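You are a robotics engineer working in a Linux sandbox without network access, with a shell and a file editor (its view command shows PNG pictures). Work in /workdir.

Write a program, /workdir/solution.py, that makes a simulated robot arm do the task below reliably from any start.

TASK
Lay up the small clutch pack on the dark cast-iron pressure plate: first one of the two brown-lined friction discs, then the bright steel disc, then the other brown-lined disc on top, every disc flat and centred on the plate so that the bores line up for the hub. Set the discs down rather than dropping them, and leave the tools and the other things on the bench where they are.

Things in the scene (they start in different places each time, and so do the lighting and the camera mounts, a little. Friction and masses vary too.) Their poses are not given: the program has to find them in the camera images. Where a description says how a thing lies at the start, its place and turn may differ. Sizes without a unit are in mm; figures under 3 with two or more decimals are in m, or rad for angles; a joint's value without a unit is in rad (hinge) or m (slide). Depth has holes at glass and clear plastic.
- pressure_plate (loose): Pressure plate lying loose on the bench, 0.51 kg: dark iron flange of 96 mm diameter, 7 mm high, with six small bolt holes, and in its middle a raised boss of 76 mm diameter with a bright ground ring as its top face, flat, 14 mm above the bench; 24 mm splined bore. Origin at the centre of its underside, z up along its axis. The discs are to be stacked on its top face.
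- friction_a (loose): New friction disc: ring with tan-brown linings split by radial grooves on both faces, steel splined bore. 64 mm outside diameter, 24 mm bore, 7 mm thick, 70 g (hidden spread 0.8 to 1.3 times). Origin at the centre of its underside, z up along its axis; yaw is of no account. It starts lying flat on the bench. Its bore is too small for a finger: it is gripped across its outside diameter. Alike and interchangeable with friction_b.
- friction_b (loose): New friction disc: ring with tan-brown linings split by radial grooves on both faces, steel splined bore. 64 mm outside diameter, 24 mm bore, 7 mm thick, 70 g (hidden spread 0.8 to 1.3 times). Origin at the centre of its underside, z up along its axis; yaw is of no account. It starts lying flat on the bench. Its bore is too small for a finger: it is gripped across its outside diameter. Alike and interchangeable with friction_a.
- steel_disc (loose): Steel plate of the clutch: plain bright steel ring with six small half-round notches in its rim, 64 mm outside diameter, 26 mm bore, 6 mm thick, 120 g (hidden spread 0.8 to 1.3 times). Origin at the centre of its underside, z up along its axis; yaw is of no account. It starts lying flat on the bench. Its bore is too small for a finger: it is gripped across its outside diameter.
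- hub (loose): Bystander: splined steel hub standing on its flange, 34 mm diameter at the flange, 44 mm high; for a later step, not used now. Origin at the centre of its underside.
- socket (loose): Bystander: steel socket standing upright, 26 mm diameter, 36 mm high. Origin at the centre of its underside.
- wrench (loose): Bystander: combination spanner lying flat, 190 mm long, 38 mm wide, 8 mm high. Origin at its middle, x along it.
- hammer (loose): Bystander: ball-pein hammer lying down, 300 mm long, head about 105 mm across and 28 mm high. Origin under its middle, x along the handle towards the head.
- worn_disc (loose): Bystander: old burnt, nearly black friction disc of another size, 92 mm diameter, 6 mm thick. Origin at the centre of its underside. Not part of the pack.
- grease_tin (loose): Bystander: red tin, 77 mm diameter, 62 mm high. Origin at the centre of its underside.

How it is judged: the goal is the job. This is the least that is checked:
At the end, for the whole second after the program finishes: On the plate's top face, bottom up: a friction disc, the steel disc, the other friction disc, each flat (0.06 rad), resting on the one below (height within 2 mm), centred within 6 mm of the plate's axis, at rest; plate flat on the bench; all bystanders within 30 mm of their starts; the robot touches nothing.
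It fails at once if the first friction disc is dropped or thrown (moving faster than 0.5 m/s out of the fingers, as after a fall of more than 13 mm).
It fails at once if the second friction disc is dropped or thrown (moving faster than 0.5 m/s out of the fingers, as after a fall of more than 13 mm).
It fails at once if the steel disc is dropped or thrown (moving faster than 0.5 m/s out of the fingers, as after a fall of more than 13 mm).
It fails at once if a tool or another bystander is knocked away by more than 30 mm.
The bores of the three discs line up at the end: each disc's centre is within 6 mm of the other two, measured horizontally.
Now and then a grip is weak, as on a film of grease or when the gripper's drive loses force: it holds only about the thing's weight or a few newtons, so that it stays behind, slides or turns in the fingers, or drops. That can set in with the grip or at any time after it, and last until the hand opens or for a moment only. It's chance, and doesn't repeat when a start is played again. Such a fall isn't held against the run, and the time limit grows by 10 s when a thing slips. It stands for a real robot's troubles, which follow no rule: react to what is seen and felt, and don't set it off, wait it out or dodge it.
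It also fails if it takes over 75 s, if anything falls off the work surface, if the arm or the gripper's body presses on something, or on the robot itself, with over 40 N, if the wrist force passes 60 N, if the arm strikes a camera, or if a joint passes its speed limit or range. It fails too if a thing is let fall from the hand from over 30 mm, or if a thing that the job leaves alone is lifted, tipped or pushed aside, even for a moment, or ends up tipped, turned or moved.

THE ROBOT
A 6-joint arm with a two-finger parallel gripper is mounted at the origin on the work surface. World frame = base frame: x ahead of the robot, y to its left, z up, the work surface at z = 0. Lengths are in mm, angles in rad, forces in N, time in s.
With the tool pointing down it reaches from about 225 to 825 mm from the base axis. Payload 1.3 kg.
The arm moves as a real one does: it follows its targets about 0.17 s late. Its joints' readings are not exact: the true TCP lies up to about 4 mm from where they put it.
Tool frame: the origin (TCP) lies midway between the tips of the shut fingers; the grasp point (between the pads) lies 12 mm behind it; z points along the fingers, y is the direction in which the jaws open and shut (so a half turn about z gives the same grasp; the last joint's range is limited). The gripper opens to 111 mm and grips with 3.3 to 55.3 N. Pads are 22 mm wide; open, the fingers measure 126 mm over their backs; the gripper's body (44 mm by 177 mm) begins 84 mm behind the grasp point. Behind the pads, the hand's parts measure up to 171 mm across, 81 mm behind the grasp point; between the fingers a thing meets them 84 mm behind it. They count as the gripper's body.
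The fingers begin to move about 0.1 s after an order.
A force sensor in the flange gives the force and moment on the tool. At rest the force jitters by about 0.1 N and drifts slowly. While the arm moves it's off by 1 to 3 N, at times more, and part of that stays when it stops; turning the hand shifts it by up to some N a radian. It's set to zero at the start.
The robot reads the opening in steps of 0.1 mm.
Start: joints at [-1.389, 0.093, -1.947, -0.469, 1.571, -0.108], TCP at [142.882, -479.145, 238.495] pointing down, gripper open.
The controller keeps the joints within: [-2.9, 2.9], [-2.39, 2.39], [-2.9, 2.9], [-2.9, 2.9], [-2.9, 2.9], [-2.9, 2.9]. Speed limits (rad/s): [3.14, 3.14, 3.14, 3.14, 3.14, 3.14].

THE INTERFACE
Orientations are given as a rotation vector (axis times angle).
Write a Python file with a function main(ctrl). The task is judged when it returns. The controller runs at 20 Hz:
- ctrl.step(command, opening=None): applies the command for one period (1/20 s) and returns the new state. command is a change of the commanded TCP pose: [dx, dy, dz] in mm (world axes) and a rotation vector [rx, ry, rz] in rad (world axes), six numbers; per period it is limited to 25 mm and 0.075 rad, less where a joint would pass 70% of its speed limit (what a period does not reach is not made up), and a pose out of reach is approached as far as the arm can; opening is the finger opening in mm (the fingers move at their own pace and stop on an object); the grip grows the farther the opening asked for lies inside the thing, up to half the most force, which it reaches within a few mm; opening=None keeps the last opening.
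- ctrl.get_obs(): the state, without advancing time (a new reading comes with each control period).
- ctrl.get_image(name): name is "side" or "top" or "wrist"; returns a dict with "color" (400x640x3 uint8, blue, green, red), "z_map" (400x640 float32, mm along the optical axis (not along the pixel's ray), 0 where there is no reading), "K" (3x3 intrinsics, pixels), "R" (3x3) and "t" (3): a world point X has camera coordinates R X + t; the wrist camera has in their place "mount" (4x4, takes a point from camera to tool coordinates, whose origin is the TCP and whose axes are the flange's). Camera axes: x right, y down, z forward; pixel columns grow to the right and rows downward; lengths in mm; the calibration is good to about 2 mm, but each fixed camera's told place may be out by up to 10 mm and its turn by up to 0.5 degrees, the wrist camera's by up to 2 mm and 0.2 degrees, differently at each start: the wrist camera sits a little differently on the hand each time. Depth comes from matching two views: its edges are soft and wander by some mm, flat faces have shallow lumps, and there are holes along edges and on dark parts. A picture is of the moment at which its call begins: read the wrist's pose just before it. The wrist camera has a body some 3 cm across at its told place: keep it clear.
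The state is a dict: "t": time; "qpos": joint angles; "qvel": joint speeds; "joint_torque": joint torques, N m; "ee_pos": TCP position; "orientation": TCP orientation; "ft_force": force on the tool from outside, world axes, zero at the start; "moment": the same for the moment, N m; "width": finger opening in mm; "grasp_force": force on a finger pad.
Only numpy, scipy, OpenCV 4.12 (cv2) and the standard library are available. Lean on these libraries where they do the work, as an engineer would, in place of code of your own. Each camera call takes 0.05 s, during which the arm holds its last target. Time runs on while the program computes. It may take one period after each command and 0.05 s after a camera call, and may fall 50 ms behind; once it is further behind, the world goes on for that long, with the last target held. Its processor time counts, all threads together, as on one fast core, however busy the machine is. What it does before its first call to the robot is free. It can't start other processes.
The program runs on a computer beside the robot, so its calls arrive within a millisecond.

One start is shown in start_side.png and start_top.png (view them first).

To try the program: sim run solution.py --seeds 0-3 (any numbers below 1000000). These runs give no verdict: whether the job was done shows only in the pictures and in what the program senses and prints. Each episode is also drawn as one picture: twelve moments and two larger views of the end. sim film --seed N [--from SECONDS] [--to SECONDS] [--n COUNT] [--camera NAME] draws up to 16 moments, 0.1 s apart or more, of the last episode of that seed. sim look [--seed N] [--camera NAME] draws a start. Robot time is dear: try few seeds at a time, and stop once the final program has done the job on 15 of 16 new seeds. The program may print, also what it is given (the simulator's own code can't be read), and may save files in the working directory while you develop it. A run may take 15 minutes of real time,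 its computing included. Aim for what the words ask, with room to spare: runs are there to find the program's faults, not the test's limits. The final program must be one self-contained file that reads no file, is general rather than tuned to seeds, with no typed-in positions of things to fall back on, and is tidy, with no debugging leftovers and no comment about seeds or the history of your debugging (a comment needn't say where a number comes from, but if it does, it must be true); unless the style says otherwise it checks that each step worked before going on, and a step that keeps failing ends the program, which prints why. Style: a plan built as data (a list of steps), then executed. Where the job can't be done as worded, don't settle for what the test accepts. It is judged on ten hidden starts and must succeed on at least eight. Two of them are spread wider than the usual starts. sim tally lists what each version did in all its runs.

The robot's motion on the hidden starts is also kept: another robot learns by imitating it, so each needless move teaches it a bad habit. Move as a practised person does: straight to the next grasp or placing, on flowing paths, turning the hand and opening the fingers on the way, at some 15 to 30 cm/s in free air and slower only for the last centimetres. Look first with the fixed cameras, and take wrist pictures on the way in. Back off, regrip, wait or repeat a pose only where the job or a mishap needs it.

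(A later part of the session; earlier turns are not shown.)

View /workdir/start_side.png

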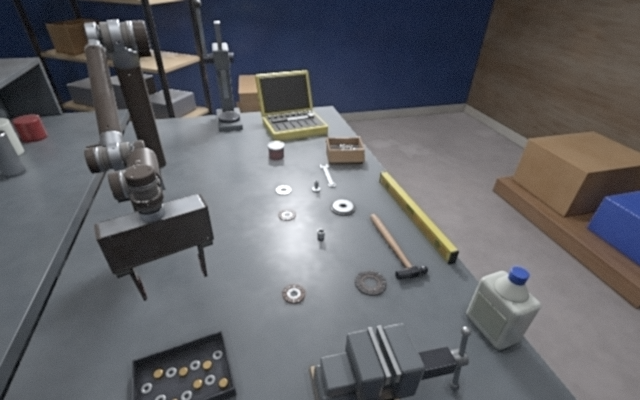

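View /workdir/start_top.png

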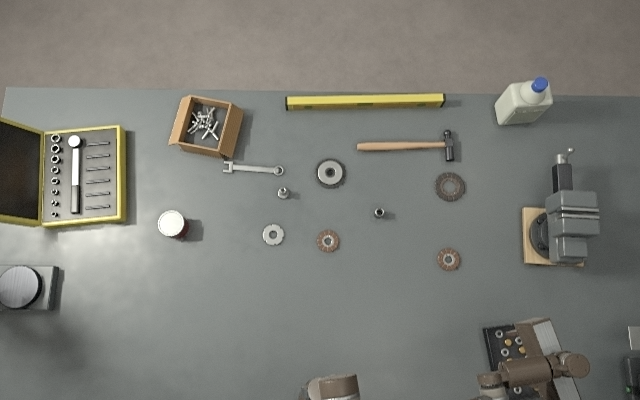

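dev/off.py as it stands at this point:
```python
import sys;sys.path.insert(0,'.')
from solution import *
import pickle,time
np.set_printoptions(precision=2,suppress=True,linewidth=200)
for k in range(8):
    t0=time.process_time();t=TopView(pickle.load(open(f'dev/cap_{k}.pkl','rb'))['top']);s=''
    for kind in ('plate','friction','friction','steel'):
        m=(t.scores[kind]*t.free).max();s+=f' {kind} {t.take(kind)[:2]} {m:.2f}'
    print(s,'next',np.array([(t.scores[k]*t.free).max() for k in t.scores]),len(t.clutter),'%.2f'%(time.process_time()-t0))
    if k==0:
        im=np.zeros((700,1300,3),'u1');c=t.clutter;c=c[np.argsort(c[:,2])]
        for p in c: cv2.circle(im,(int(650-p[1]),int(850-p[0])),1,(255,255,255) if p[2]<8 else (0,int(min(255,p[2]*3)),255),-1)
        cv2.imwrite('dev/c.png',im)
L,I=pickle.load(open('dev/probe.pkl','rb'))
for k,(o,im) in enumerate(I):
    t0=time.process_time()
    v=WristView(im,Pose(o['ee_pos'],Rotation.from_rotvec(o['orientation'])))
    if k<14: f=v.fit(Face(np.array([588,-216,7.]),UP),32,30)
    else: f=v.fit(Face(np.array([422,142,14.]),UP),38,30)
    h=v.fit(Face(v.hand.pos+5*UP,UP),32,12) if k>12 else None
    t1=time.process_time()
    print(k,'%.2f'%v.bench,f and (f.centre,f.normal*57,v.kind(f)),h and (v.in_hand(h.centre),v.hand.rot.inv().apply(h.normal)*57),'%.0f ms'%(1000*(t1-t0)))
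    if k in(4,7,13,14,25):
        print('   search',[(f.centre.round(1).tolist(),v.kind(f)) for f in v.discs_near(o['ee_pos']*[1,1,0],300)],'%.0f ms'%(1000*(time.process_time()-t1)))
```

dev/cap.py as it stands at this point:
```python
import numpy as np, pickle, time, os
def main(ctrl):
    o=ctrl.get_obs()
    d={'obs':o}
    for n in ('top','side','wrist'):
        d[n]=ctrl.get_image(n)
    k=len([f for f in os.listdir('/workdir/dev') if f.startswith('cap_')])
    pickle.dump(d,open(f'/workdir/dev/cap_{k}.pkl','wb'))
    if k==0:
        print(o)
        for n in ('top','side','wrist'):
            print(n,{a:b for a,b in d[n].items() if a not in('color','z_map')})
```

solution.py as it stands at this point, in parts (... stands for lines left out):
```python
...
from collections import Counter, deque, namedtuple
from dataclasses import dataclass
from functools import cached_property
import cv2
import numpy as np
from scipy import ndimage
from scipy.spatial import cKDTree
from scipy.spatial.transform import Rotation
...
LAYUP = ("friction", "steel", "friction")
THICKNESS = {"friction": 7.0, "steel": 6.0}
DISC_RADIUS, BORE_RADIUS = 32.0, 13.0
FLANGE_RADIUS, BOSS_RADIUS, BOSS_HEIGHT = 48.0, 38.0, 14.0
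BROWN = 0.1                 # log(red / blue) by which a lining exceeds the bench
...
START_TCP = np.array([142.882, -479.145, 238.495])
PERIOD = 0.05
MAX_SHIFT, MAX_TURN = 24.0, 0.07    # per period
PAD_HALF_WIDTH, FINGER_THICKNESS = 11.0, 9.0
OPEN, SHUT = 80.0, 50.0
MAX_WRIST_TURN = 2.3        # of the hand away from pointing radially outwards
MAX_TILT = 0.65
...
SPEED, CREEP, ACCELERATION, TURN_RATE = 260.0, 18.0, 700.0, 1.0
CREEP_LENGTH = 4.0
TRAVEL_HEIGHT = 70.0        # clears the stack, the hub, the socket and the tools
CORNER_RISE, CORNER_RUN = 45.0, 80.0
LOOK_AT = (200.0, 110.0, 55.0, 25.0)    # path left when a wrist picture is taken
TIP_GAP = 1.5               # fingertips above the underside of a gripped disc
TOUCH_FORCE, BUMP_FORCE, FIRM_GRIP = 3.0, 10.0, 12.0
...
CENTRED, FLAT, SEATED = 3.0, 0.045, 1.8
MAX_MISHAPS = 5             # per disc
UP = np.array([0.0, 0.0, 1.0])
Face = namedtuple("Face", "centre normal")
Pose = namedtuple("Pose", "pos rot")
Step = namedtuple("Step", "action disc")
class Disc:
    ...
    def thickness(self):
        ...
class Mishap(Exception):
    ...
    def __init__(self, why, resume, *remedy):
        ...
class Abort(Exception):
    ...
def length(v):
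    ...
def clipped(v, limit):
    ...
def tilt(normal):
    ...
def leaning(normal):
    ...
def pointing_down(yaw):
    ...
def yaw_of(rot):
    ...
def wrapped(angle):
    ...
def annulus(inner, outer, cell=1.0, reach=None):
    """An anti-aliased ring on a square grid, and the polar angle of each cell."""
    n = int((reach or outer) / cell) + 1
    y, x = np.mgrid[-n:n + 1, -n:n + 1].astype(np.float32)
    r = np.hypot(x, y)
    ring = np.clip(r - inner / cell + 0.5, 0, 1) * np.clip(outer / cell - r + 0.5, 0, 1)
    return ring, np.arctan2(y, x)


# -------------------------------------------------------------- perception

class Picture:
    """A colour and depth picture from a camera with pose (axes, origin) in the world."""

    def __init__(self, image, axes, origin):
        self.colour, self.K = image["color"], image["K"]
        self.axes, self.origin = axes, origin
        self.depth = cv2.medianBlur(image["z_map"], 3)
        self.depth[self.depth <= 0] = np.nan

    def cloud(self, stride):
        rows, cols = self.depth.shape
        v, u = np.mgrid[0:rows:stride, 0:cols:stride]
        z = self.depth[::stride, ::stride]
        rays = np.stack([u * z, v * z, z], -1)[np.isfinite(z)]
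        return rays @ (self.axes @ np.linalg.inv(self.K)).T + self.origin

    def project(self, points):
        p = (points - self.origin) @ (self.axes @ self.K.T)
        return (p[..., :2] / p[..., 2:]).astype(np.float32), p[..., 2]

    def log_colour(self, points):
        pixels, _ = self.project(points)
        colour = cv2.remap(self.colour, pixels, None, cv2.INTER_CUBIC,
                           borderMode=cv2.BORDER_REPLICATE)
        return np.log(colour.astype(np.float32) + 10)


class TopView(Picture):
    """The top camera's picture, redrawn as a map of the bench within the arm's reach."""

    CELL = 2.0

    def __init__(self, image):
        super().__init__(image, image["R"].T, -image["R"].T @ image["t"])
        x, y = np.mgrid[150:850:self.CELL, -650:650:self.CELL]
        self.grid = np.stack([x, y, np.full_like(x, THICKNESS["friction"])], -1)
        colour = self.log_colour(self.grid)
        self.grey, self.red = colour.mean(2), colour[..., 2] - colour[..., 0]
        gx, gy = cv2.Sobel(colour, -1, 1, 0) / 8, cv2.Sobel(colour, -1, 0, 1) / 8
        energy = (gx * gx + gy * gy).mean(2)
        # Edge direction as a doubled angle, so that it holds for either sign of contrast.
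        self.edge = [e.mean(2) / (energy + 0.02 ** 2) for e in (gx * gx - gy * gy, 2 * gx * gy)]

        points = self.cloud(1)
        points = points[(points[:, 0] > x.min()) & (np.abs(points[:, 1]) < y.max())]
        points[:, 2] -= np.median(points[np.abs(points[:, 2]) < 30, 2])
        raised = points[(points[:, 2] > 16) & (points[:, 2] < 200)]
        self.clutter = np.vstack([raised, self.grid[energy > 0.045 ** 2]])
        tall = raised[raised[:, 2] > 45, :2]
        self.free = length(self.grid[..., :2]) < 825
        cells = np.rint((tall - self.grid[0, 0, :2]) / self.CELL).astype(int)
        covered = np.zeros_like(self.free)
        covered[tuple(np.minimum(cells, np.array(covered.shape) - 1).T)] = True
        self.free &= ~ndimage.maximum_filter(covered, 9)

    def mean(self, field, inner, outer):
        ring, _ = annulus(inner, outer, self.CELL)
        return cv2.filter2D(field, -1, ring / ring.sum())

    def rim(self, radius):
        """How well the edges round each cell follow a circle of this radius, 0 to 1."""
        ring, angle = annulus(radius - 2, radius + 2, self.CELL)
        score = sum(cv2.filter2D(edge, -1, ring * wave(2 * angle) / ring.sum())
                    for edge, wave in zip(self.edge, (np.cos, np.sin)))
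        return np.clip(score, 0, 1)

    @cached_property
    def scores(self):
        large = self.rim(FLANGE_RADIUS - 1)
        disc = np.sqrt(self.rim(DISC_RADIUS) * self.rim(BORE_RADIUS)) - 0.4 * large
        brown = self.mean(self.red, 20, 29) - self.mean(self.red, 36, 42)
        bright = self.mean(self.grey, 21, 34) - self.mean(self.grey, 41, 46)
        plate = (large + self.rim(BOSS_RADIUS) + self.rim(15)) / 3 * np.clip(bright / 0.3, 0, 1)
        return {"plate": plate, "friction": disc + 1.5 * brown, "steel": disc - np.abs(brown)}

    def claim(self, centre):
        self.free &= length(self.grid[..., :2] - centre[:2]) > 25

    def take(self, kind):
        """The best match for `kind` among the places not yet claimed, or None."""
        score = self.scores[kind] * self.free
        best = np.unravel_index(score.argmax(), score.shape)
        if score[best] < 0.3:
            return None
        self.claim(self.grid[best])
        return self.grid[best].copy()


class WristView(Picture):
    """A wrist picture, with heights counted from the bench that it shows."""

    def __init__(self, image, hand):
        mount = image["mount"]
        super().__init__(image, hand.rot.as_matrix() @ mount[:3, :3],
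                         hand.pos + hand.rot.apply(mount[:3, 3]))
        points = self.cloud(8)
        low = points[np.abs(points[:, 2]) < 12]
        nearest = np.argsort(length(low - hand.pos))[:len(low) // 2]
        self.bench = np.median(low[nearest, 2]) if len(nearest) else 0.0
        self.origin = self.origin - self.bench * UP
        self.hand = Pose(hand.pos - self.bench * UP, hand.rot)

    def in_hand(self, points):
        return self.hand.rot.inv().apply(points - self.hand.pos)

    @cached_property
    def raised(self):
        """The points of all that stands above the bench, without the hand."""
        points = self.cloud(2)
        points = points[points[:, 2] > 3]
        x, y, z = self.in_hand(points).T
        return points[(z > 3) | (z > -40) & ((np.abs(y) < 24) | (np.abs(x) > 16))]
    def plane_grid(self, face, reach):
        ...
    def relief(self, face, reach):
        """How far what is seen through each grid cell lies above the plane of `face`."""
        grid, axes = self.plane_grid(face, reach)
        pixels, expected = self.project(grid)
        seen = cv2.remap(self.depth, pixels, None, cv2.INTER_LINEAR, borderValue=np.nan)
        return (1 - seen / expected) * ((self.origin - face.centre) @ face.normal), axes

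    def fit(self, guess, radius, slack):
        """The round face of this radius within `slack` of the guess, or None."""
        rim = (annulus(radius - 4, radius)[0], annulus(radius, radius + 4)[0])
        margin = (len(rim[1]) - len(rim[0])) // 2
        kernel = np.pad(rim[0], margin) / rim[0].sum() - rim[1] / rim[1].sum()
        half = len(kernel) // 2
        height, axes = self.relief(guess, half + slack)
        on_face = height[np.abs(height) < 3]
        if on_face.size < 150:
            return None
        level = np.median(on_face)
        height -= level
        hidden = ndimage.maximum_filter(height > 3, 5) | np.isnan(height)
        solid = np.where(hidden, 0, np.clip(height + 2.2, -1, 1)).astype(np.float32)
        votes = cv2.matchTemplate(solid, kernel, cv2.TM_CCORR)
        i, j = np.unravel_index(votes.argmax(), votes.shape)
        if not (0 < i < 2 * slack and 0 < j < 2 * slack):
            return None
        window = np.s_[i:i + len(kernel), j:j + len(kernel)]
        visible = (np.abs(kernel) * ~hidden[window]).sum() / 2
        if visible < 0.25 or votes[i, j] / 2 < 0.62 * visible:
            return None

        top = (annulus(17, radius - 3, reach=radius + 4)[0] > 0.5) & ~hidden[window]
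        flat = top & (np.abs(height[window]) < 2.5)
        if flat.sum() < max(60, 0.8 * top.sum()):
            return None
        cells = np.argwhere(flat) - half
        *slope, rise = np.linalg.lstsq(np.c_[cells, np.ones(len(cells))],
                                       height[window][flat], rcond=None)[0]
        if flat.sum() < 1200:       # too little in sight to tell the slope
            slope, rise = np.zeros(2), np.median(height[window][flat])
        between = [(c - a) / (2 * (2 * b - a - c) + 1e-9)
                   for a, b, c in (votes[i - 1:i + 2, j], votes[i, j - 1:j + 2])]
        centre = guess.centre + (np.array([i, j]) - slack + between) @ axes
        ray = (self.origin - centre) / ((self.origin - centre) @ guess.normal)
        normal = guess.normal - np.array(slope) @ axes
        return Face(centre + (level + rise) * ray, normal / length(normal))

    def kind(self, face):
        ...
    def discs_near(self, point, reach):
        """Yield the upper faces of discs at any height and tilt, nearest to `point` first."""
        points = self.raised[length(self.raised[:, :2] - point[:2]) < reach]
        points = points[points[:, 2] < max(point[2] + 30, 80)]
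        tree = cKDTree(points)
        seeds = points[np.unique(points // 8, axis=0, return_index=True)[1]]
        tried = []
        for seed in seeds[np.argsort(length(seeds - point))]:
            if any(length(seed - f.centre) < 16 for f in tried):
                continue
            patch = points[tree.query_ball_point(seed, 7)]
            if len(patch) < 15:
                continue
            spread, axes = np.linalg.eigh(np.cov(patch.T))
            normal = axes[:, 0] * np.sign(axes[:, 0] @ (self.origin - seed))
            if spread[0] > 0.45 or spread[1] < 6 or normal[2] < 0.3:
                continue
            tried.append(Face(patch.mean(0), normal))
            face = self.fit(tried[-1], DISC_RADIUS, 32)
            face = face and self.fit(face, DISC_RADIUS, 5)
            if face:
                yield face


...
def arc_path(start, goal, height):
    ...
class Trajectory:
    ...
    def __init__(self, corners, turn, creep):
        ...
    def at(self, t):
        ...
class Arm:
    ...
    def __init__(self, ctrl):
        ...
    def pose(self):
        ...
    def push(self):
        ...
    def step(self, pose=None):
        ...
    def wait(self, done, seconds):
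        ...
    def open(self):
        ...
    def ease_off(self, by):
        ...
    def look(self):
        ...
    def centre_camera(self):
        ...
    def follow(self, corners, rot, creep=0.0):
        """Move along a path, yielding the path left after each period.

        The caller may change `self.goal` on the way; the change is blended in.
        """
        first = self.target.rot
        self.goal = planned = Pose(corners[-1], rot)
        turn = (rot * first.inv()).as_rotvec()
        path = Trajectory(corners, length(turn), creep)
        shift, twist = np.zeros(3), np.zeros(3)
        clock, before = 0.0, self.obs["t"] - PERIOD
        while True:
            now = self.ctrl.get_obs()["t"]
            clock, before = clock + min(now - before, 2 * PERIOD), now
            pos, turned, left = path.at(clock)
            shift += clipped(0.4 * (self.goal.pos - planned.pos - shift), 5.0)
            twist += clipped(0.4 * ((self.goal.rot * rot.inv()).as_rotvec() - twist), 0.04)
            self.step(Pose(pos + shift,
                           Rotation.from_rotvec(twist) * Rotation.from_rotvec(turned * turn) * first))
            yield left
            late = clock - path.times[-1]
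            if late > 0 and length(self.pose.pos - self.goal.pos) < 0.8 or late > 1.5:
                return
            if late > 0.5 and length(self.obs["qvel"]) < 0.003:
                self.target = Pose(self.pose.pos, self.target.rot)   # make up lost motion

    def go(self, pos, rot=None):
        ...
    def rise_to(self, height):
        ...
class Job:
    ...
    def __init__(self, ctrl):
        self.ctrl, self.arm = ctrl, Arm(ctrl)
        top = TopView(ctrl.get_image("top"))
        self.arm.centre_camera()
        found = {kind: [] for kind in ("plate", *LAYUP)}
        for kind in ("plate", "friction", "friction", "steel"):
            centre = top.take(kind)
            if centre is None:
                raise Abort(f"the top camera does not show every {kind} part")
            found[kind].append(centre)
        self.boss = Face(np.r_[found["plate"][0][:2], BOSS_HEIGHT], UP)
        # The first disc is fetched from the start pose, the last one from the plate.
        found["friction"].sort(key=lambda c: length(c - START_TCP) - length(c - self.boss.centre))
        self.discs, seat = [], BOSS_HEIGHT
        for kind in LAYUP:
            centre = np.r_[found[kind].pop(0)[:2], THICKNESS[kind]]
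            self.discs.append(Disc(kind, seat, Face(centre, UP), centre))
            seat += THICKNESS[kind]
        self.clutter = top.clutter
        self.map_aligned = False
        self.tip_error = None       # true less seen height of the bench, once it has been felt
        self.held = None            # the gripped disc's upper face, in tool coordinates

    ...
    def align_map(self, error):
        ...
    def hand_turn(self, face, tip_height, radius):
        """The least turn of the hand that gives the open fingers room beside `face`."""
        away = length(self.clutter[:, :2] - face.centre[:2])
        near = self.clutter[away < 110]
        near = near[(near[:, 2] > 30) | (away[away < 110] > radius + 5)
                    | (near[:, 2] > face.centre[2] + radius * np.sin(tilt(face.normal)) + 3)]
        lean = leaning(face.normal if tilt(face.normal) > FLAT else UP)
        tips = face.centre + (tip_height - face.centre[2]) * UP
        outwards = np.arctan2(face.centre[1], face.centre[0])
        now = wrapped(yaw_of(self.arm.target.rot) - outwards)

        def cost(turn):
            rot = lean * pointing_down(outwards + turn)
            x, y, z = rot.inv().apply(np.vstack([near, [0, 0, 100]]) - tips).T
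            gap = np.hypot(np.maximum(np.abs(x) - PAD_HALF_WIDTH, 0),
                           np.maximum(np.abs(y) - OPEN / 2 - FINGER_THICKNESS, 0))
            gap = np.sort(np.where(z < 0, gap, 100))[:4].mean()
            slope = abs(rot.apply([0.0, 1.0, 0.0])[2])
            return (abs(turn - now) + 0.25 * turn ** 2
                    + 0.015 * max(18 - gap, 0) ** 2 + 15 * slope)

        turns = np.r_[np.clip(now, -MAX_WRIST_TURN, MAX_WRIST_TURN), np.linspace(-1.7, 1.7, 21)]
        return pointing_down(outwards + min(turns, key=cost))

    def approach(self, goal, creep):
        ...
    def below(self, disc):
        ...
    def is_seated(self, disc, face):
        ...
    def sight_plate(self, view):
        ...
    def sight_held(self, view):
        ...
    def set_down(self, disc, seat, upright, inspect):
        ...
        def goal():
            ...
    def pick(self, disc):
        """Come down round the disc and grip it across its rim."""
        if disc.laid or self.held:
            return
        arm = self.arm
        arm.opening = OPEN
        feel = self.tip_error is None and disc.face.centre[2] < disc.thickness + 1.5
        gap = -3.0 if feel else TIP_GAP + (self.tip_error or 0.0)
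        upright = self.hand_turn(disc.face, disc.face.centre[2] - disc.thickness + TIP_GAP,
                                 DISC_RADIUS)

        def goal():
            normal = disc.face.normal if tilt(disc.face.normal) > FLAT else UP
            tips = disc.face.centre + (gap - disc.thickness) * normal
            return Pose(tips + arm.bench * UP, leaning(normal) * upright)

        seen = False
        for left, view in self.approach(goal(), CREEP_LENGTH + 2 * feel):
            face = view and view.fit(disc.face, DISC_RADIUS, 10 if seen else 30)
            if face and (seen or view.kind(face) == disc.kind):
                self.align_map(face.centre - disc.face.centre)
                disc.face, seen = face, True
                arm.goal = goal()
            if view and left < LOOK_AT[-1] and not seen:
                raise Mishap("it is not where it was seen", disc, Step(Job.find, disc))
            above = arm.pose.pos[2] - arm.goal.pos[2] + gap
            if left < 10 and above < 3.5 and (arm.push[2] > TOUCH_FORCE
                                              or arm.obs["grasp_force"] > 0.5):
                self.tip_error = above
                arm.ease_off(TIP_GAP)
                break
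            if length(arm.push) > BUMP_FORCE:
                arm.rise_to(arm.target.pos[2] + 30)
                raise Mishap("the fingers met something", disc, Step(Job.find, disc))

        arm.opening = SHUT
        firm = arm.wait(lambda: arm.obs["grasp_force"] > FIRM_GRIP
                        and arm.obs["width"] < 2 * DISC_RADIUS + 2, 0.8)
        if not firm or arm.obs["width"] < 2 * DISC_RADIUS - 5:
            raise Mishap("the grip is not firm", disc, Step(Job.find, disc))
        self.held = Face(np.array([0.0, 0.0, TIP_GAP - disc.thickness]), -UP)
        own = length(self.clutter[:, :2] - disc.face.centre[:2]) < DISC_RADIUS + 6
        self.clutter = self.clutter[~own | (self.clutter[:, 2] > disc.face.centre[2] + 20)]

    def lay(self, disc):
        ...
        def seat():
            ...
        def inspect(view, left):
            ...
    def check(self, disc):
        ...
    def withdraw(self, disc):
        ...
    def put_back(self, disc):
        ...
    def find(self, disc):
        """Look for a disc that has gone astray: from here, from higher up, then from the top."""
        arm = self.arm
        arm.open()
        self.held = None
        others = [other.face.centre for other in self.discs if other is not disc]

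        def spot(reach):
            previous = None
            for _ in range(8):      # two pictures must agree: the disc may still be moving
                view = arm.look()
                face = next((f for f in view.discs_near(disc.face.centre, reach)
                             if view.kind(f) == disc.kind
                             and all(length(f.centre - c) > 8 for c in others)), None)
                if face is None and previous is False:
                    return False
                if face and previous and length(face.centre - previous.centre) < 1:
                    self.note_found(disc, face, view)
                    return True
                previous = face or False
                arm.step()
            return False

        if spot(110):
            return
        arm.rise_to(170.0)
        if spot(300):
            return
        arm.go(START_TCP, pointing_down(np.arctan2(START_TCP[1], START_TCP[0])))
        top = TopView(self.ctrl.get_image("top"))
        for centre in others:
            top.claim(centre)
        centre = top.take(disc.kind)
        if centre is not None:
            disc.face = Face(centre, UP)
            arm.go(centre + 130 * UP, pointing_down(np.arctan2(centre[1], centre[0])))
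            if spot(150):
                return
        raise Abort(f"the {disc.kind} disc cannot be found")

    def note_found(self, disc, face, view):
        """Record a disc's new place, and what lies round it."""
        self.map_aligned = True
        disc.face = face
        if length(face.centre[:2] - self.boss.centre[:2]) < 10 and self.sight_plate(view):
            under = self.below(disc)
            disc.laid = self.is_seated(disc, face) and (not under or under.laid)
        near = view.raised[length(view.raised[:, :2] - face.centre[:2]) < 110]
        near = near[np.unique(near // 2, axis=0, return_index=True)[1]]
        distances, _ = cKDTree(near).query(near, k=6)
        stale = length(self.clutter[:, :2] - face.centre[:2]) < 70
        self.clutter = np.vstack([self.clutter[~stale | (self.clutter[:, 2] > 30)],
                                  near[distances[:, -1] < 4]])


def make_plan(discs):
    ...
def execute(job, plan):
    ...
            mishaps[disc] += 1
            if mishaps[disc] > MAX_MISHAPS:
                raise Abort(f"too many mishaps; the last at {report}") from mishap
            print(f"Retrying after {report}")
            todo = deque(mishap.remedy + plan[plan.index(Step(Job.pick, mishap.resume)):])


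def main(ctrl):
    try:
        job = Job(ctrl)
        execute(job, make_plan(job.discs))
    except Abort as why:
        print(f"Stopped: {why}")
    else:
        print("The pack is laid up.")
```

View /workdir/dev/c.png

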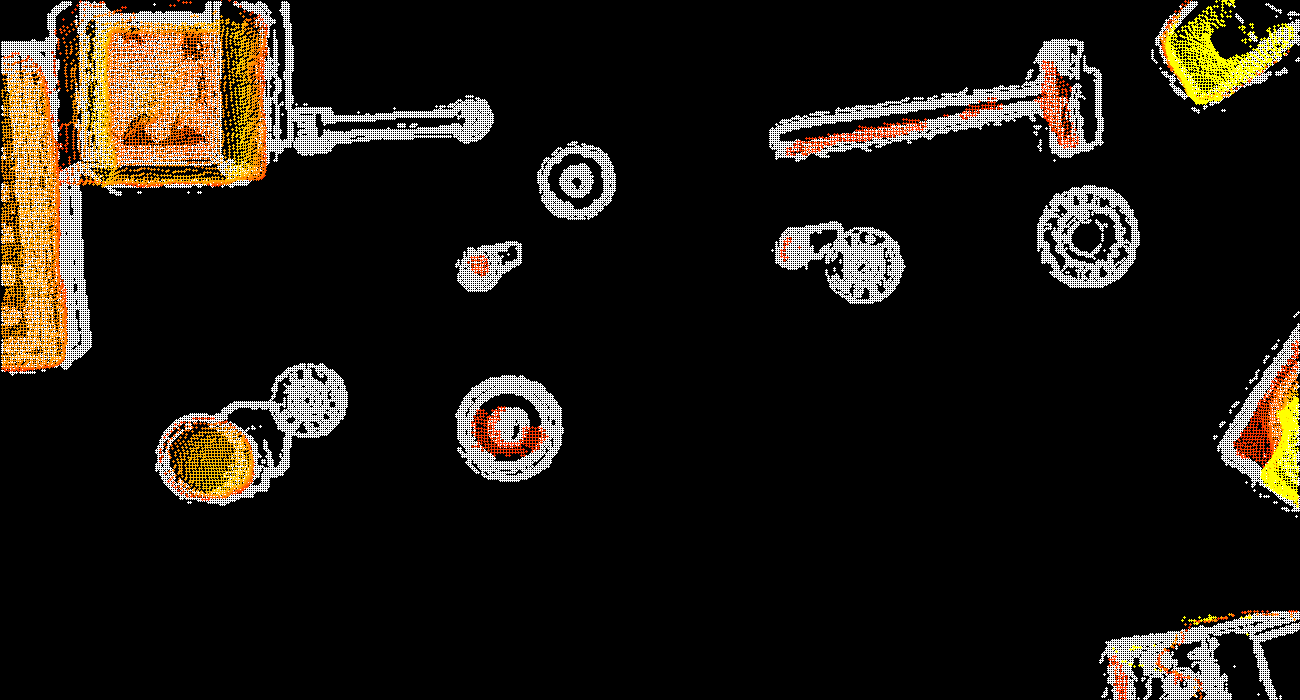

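```bash
cd /workdir; python - <<'E'
s=open('solution.py').read()
def rep(a,b):
    global s
    assert s.count(a)==1,a
    s=s.replace(a,b)
a=s.index("    @cached_property\n    def scores");b=s.index("class WristView")
s=s[:a]+'''    def claim(self, centre):
        self.free &= length(self.grid[..., :2] - centre[:2]) > 25

    def take(self, score, name):
        """The cell with the best score among those not yet claimed."""
        score = score * self.free
        best = np.unravel_index(score.argmax(), score.shape)
        if score[best] < 0.35:
            raise Abort(f"the top camera does not show {name}")
        self.claim(self.grid[best])
        return best

    def plate(self):
        bright = self.mean(self.grey, 21, 34) - self.mean(self.grey, 41, 46)
        rims = (self.large_rim + self.rim(BOSS_RADIUS) + self.rim(15)) / 3
        return self.grid[self.take(rims * np.clip(bright / 0.3, 0, 1), "the plate")]

    def discs(self, count):
        """The centres of this many discs, the least brown first."""
        rims = np.sqrt(self.rim(DISC_RADIUS) * self.rim(BORE_RADIUS)) - 0.4 * self.large_rim
        brown = self.mean(self.red, 20, 29) - self.mean(self.red, 36, 42)
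        cells = [self.take(rims + brown, "every disc") for _ in range(count)]
        return [self.grid[cell] for cell in sorted(cells, key=lambda cell: brown[cell])]


'''+s[b:]
rep('''(gx * gx - gy * gy, 2 * gx * gy)]
''','''(gx * gx - gy * gy, 2 * gx * gy)]
        self.large_rim = self.rim(FLANGE_RADIUS - 1)    # the plate and the worn disc
''')
a=s.index("        found = {kind: []");b=s.index("        self.discs, seat = [], BOSS")
s=s[:a]+'''        self.boss = Face(np.r_[top.plate()[:2], BOSS_HEIGHT], UP)
        steel, *friction = top.discs(len(LAYUP))
        # The first disc is fetched from the start pose, the last one from the plate.
        friction.sort(key=lambda c: length(c - START_TCP) - length(c - self.boss.centre))
        found = {"steel": [steel], "friction": friction}
'''+s[b:]
a=s.index("        for centre in others:\n");b=s.index("    def note_found")
s=s[:a]+'''        for centre in others:
            top.claim(centre)
        centre, = top.discs(1)
        disc.face = Face(centre, UP)
        arm.go(centre + 130 * UP, pointing_down(np.arctan2(centre[1], centre[0])))
        if not spot(150):
            raise Abort(f"the {disc.kind} disc cannot be found")

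'''+s[b:]
rep('''    def fit(self, guess, radius, slack):
        """The round face of this radius within `slack` of the guess, or None."""''','''    def fit(self, guess, radius, slack, whole=False):
        """The round face of this radius within `slack` of the guess, or None.

        It may be partly hidden, unless it is asked for `whole`.
        """''')
rep('''        if flat.sum() < 1200:       # too little in sight to tell the slope
''','''        if flat.sum() < 1200:       # too little in sight to tell the slope
            if whole:
                return None
''')
rep("face = face and self.fit(face, DISC_RADIUS, 5)\n","face = face and self.fit(face, DISC_RADIUS, 5)\n            face = face and self.fit(face, DISC_RADIUS, 5, whole=True)\n")
rep("> radius + 5)","> radius + 9)")
rep("< DISC_RADIUS + 6","< DISC_RADIUS + 9")
rep("                self.tip_error = above\n","                if feel:\n                    self.tip_error = above\n")
rep("        shift, twist = np.zeros(3), np.zeros(3)\n","        self.forces.extend([self.obs[\"ft_force\"]] * self.forces.maxlen)\n        shift, twist = np.zeros(3), np.zeros(3)\n")
rep("def main(ctrl):\n","def main(ctrl):\n    cv2.setNumThreads(1)\n")
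open('solution.py','w').write(s)
s=open('dev/off.py').read()
a=s.index("    for kind in (");b=s.index("L,I=")
s=s[:a]+"    print(t.plate(),t.discs(3),time.process_time()-t0)\n"+s[b:]
s=s.replace("import pickle","cv2.setNumThreads(1)\nimport pickle")
open('dev/off.py','w').write(s)
E
OMP_NUM_THREADS=1 python dev/off.py | grep -v '^[0-9]'
cat > dev/tail.py <<'E'

# ---- development logging
import pickle,time,os
np.set_printoptions(precision=1,suppress=True,linewidth=200)
_main=main
class Rec:
    def __init__(s,c): s.c=c;s.L=[];s.I=[];s.p=START_TCP.copy()
    def step(s,cmd,op=None):
        o=s.c.step(cmd,op);s.p=s.p+cmd[:3];s.L.append((s.p,op,o));return o
    def get_obs(s): return s.c.get_obs()
    def get_image(s,n):
        o=s.c.get_obs();im=s.c.get_image(n);s.I.append((n,o,im));return im
def _wrap(name):
    f=getattr(Job,name)
    def g(job,disc):
        try: f(job,disc)
        finally:
            a=job.arm;o=a.obs;e=''
            if name=='pick': e=f"tip_err {job.tip_error and round(job.tip_error,2)} w {o['width']:.1f} F {o['grasp_force']:.0f} cam {a.camera_shift[1]:.1f} yaw {yaw_of(a.target.rot):.2f} z {a.pose.pos[2]-a.bench:.1f}"
            if name=='lay': e=f"err {a.pose.pos-a.goal.pos} held {HELD[-1] if HELD else None} yaw {yaw_of(a.target.rot):.2f} maxpush {max(PUSH or [0]):.1f}"
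            if name in('check','find'): e=f"off {disc.face.centre-job.boss.centre-(disc.seat+disc.thickness-14)*UP} tilt {tilt(disc.face.normal):.3f} boss {job.boss.centre}"
            if name=='lay': PUSH.clear()
            if name!='withdraw': print(f"{o['t']:.1f} {name} {disc.kind[0]} {e}")
    g.__name__=name;setattr(Job,name,g)
HELD=[];PUSH=[]
for n in('pick','lay','check','find','put_back','withdraw'): _wrap(n)
_sh=Job.sight_held
def sh(job,v):
    r=_sh(job,v);HELD.append((job.held.centre,round(float(tilt(-job.held.normal)),3),r));return r
Job.sight_held=sh
_f=Arm.follow
def fo(a,*k,**w):
    for left in _f(a,*k,**w):
        if left>10: PUSH.append(length(a.push))
        yield left
Arm.follow=fo
def main(ctrl):
    r=Rec(ctrl)
    try: _main(r)
    finally:
        k=len([f for f in os.listdir('/workdir/dev') if f.startswith('run_')])
        t=np.diff([o['t'] for p,op,o in r.L]);print('log',k,'gaps',np.round(t[t>0.11],2).tolist())
        pickle.dump((r.L,r.I),open(f'/workdir/dev/run_{k}.pkl','wb'))
E
cat solution.py dev/tail.py > dev/logged.py; sim run dev/logged.py --seeds 0-1
```

```text
[422. 142.   7.] [array([668.,  74.,   7.]), array([452., 344.,   7.]), array([ 588., -216.,    7.])] 0.491536137
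[398. 318.   7.] [array([652.,  50.,   7.]), array([506.,  56.,   7.]), array([ 472., -300.,    7.])] 0.45323625300000003
[668. -20.   7.] [array([540.,  84.,   7.]), array([ 516., -392.,    7.]), array([486., 404.,   7.])] 0.4734932110000001
[460. -48.   7.] [array([680.,  36.,   7.]), array([ 454., -248.,    7.]), array([426., 332.,   7.])] 0.468432575
[536. 262.   7.] [array([708.,  38.,   7.]), array([504.,  28.,   7.]), array([ 492., -136.,    7.])] 0.4201601460000002
[574. -44.   7.] [array([568., 232.,   7.]), array([ 384., -302.,    7.]), array([632.,  84.,   7.])] 0.4211647140000001
[654. -92.   7.] [array([592., 396.,   7.]), array([540.,  76.,   7.]), array([ 460., -222.,    7.])] 0.4305161809999998
[576. 334.   7.] [array([650.,  22.,   7.]), array([ 576., -282.,    7.]), array([552.,  88.,   7.])] 0.38435151199999984
   search [([583.6, -215.5, 6.8], 'friction'), ([583.6, -215.5, 6.8], 'friction'), ([583.6, -215.5, 6.8], 'friction'), ([583.6, -215.5, 6.8], 'friction'), ([583.6, -215.5, 6.8], 'friction')] 246 ms
   search [([668.2, 71.0, 5.8], 'steel'), ([668.2, 71.0, 5.8], 'steel'), ([668.2, 71.0, 5.8], 'steel')] 461 ms
   search [] 248 ms
   search [] 286 ms
   search [([419.0, 138.5, 20.5], 'friction'), ([419.0, 138.5, 20.5], 'friction'), ([449.5, 339.0, 6.9], 'friction'), ([449.5, 339.0, 6.9], 'friction')] 390 ms
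seed 0: ran (20.07 s, 0.07 s of it while the program computed)
  peaks (forces smoothed over 0.04 s; joint_speed as a share of its limit): {'wrist_N': 8.64, 'joint_speed': 0.27}
  printed:
    4.0 pick f tip_err 0.07 w 63.2 F 29 cam -2.5 yaw -1.37 z -0.5
    7.1 lay f err [ 0.1 -0.3  0.6] held (array([-0.8, -0.3, -7. ]), 0.002, True) yaw -1.37 maxpush 9.5
    7.1 check f off [ 0.9 -0.1 -0.3] tilt 0.006 boss [422.1 141.5  13.9]
    10.1 pick s tip_err 0.07 w 62.9 F 24 cam -2.5 yaw -1.37 z 1.7
    12.8 lay s err [ 0.7 -0.5  0.6] held (array([-0.3, -1.2, -4.3]), 0.005, True) yaw -1.37 maxpush 6.3
    12.8 check s off [ 0.4  1.1 -0.1] tilt 0.007 boss [422.1 141.2  14. ]
    15.0 pick f tip_err 0.07 w 63.1 F 28 cam -2.5 yaw -1.04 z 1.2
    17.6 lay f err [ 0.4 -0.7  0.4] held (array([ 0.2, -0.5, -5.4]), 0.007, True) yaw -1.04 maxpush 3.6
    17.6 check f off [ 0.4  1.3 -0.5] tilt 0.004 boss [422.1 141.3  14. ]
    18.7 check f off [ 0.7  0.8 -0.4] tilt 0.004 boss [422.  141.7  13.9]
    The pack is laid up.
    log 0 gaps []
seed 1: ran (28.37 s, 0.07 s of it while the program computed)
  peaks (forces smoothed over 0.04 s; joint_speed as a share of its limit): {'wrist_N': 8.9, 'joint_speed': 0.22}
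  printed:
    3.5 pick f tip_err 0.7 w 63.2 F 29 cam -0.5 yaw -1.16 z 0.1
    7.4 lay f err [1.3 3.  1.2] held (array([-1.5, -0.3, -6.5]), 0.002, True) yaw -1.16 maxpush 8.5
    7.4 check f off [ 0.5 -0.7 -0.4] tilt 0.003 boss [672.  -34.9  13.9]
    10.5 pick s tip_err 0.7 w 63.0 F 27 cam -0.5 yaw -1.16 z 1.2
    10.8 lay s err [-121.7  104.5   -9.5] held (array([-1.5, -0.3, -6.5]), 0.002, True) yaw -1.16 maxpush 5.9
    Retrying after lay, disc 2 (steel): it slipped from the fingers
    11.3 find s off [-123.4  103.5  -21. ] tilt 0.004 boss [672.  -34.9  13.9]
    13.4 pick s tip_err 0.7 w 62.9 F 24 cam -0.5 yaw -1.16 z 2.1
    16.9 lay s err [-0.9  0.4 -1.2] held (array([-0.3, -0.8, -3.7]), 0.003, True) yaw -1.16 maxpush 4.2
    16.9 check s off [ 0.1 -0.3 -0.1] tilt 0.004 boss [666.7 -36.8  14. ]
    20.9 pick f tip_err 0.7 w 63.1 F 28 cam -0.5 yaw -0.02 z 0.9
    25.4 lay f err [-2.4  1.6 -3. ] held (array([ 0.5, -0.7, -5.7]), 0.004, True) yaw -0.02 maxpush 4.3
    25.4 check f off [-0.3 -0.4 -0.4] tilt 0.005 boss [666.4 -36.4  14. ]
    27.0 check f off [-0.3 -0.2 -0.4] tilt 0.006 boss [666.4 -36.4  14. ]
    The pack is laid up.
    log 1 gaps []
seed 0 drawn, picture: /workdir/pics/film_11_0.png
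seed 1 drawn, picture: /workdir/pics/film_11_1.png
2 run
```

View /workdir/pics/film_11_1.png

```bash
cd /workdir; python -c "import matplotlib" ; cat > dev/plot.py <<'E'
import pickle,sys,numpy as np,cv2
rows=[]
for k in sys.argv[1:]:
    L,I=pickle.load(open(f'dev/run_{k}.pkl','rb'))
    t=np.array([o['t'] for p,op,o in L]);P=np.array([o['ee_pos'] for p,op,o in L]);C=np.array([p for p,op,o in L]);F=np.array([o['ft_force'] for p,op,o in L]);W=np.array([o['width'] for p,op,o in L]);G=np.array([o['grasp_force'] for p,op,o in L])
    v=np.linalg.norm(np.diff(P,axis=0),axis=1)/np.diff(t)
    im=np.full((640,1900,3),255,'u1');sx=1880/t[-1]
    for s in range(int(t[-1])+1): cv2.line(im,(int(s*sx),0),(int(s*sx),640),(225,225,225));cv2.putText(im,str(s),(int(s*sx),12),0,.4,(0,0,0))
    def pl(t,y,y0,sc,c): cv2.line(im,(0,y0),(1900,y0),(180,180,180));cv2.polylines(im,[np.c_[t*sx,y0-y*sc].astype('i4')],False,c,1,cv2.LINE_AA)
    pl(t[1:],v,200,.5,(0,0,0));pl(t,np.minimum(P[:,2],110),420,2,(255,0,0));pl(t,np.minimum(C[:,2],110),420,2,(255,200,100));pl(t,W,420,1,(0,150,0))
    for j,c in enumerate([(0,0,255),(0,160,0),(255,0,0)]): pl(t,F[:,j],540,8,c)
    pl(t,G,635,1.5,(0,0,0))
    for n,o,_ in I: cv2.circle(im,(int(o['t']*sx),205),2,(0,0,255),-1)
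    rows.append(im)
cv2.imwrite('dev/c.png',np.vstack(rows))
E
python dev/plot.py 0 1
```

View /workdir/dev/c.png

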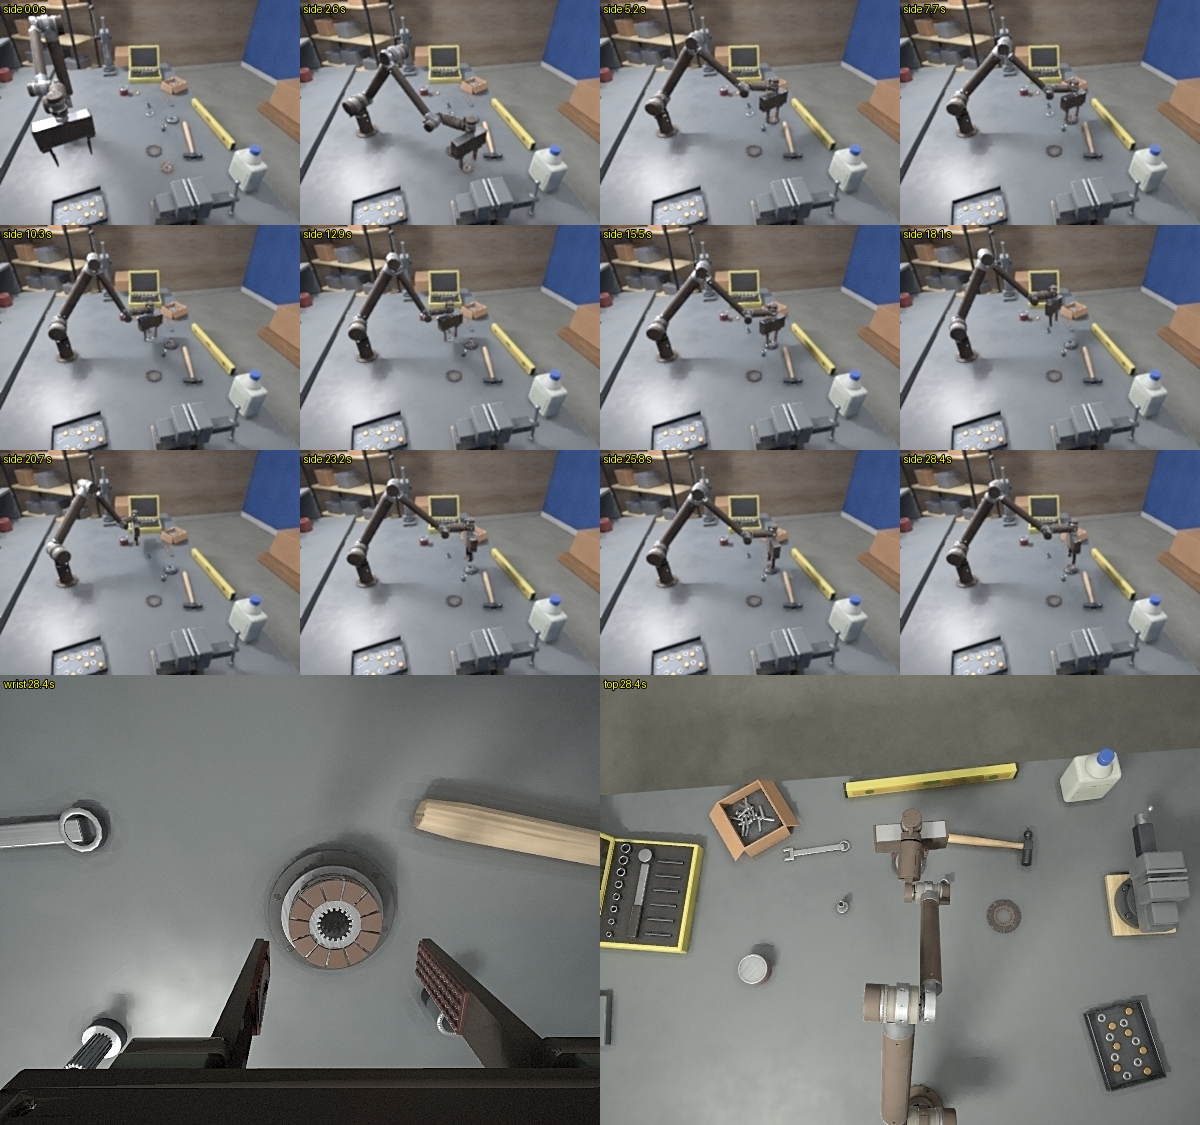

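```text
Traceback (most recent call last):
  File "<string>", line 1, in <module>
    import matplotlib
ModuleNotFoundError: No module named 'matplotlib'
```

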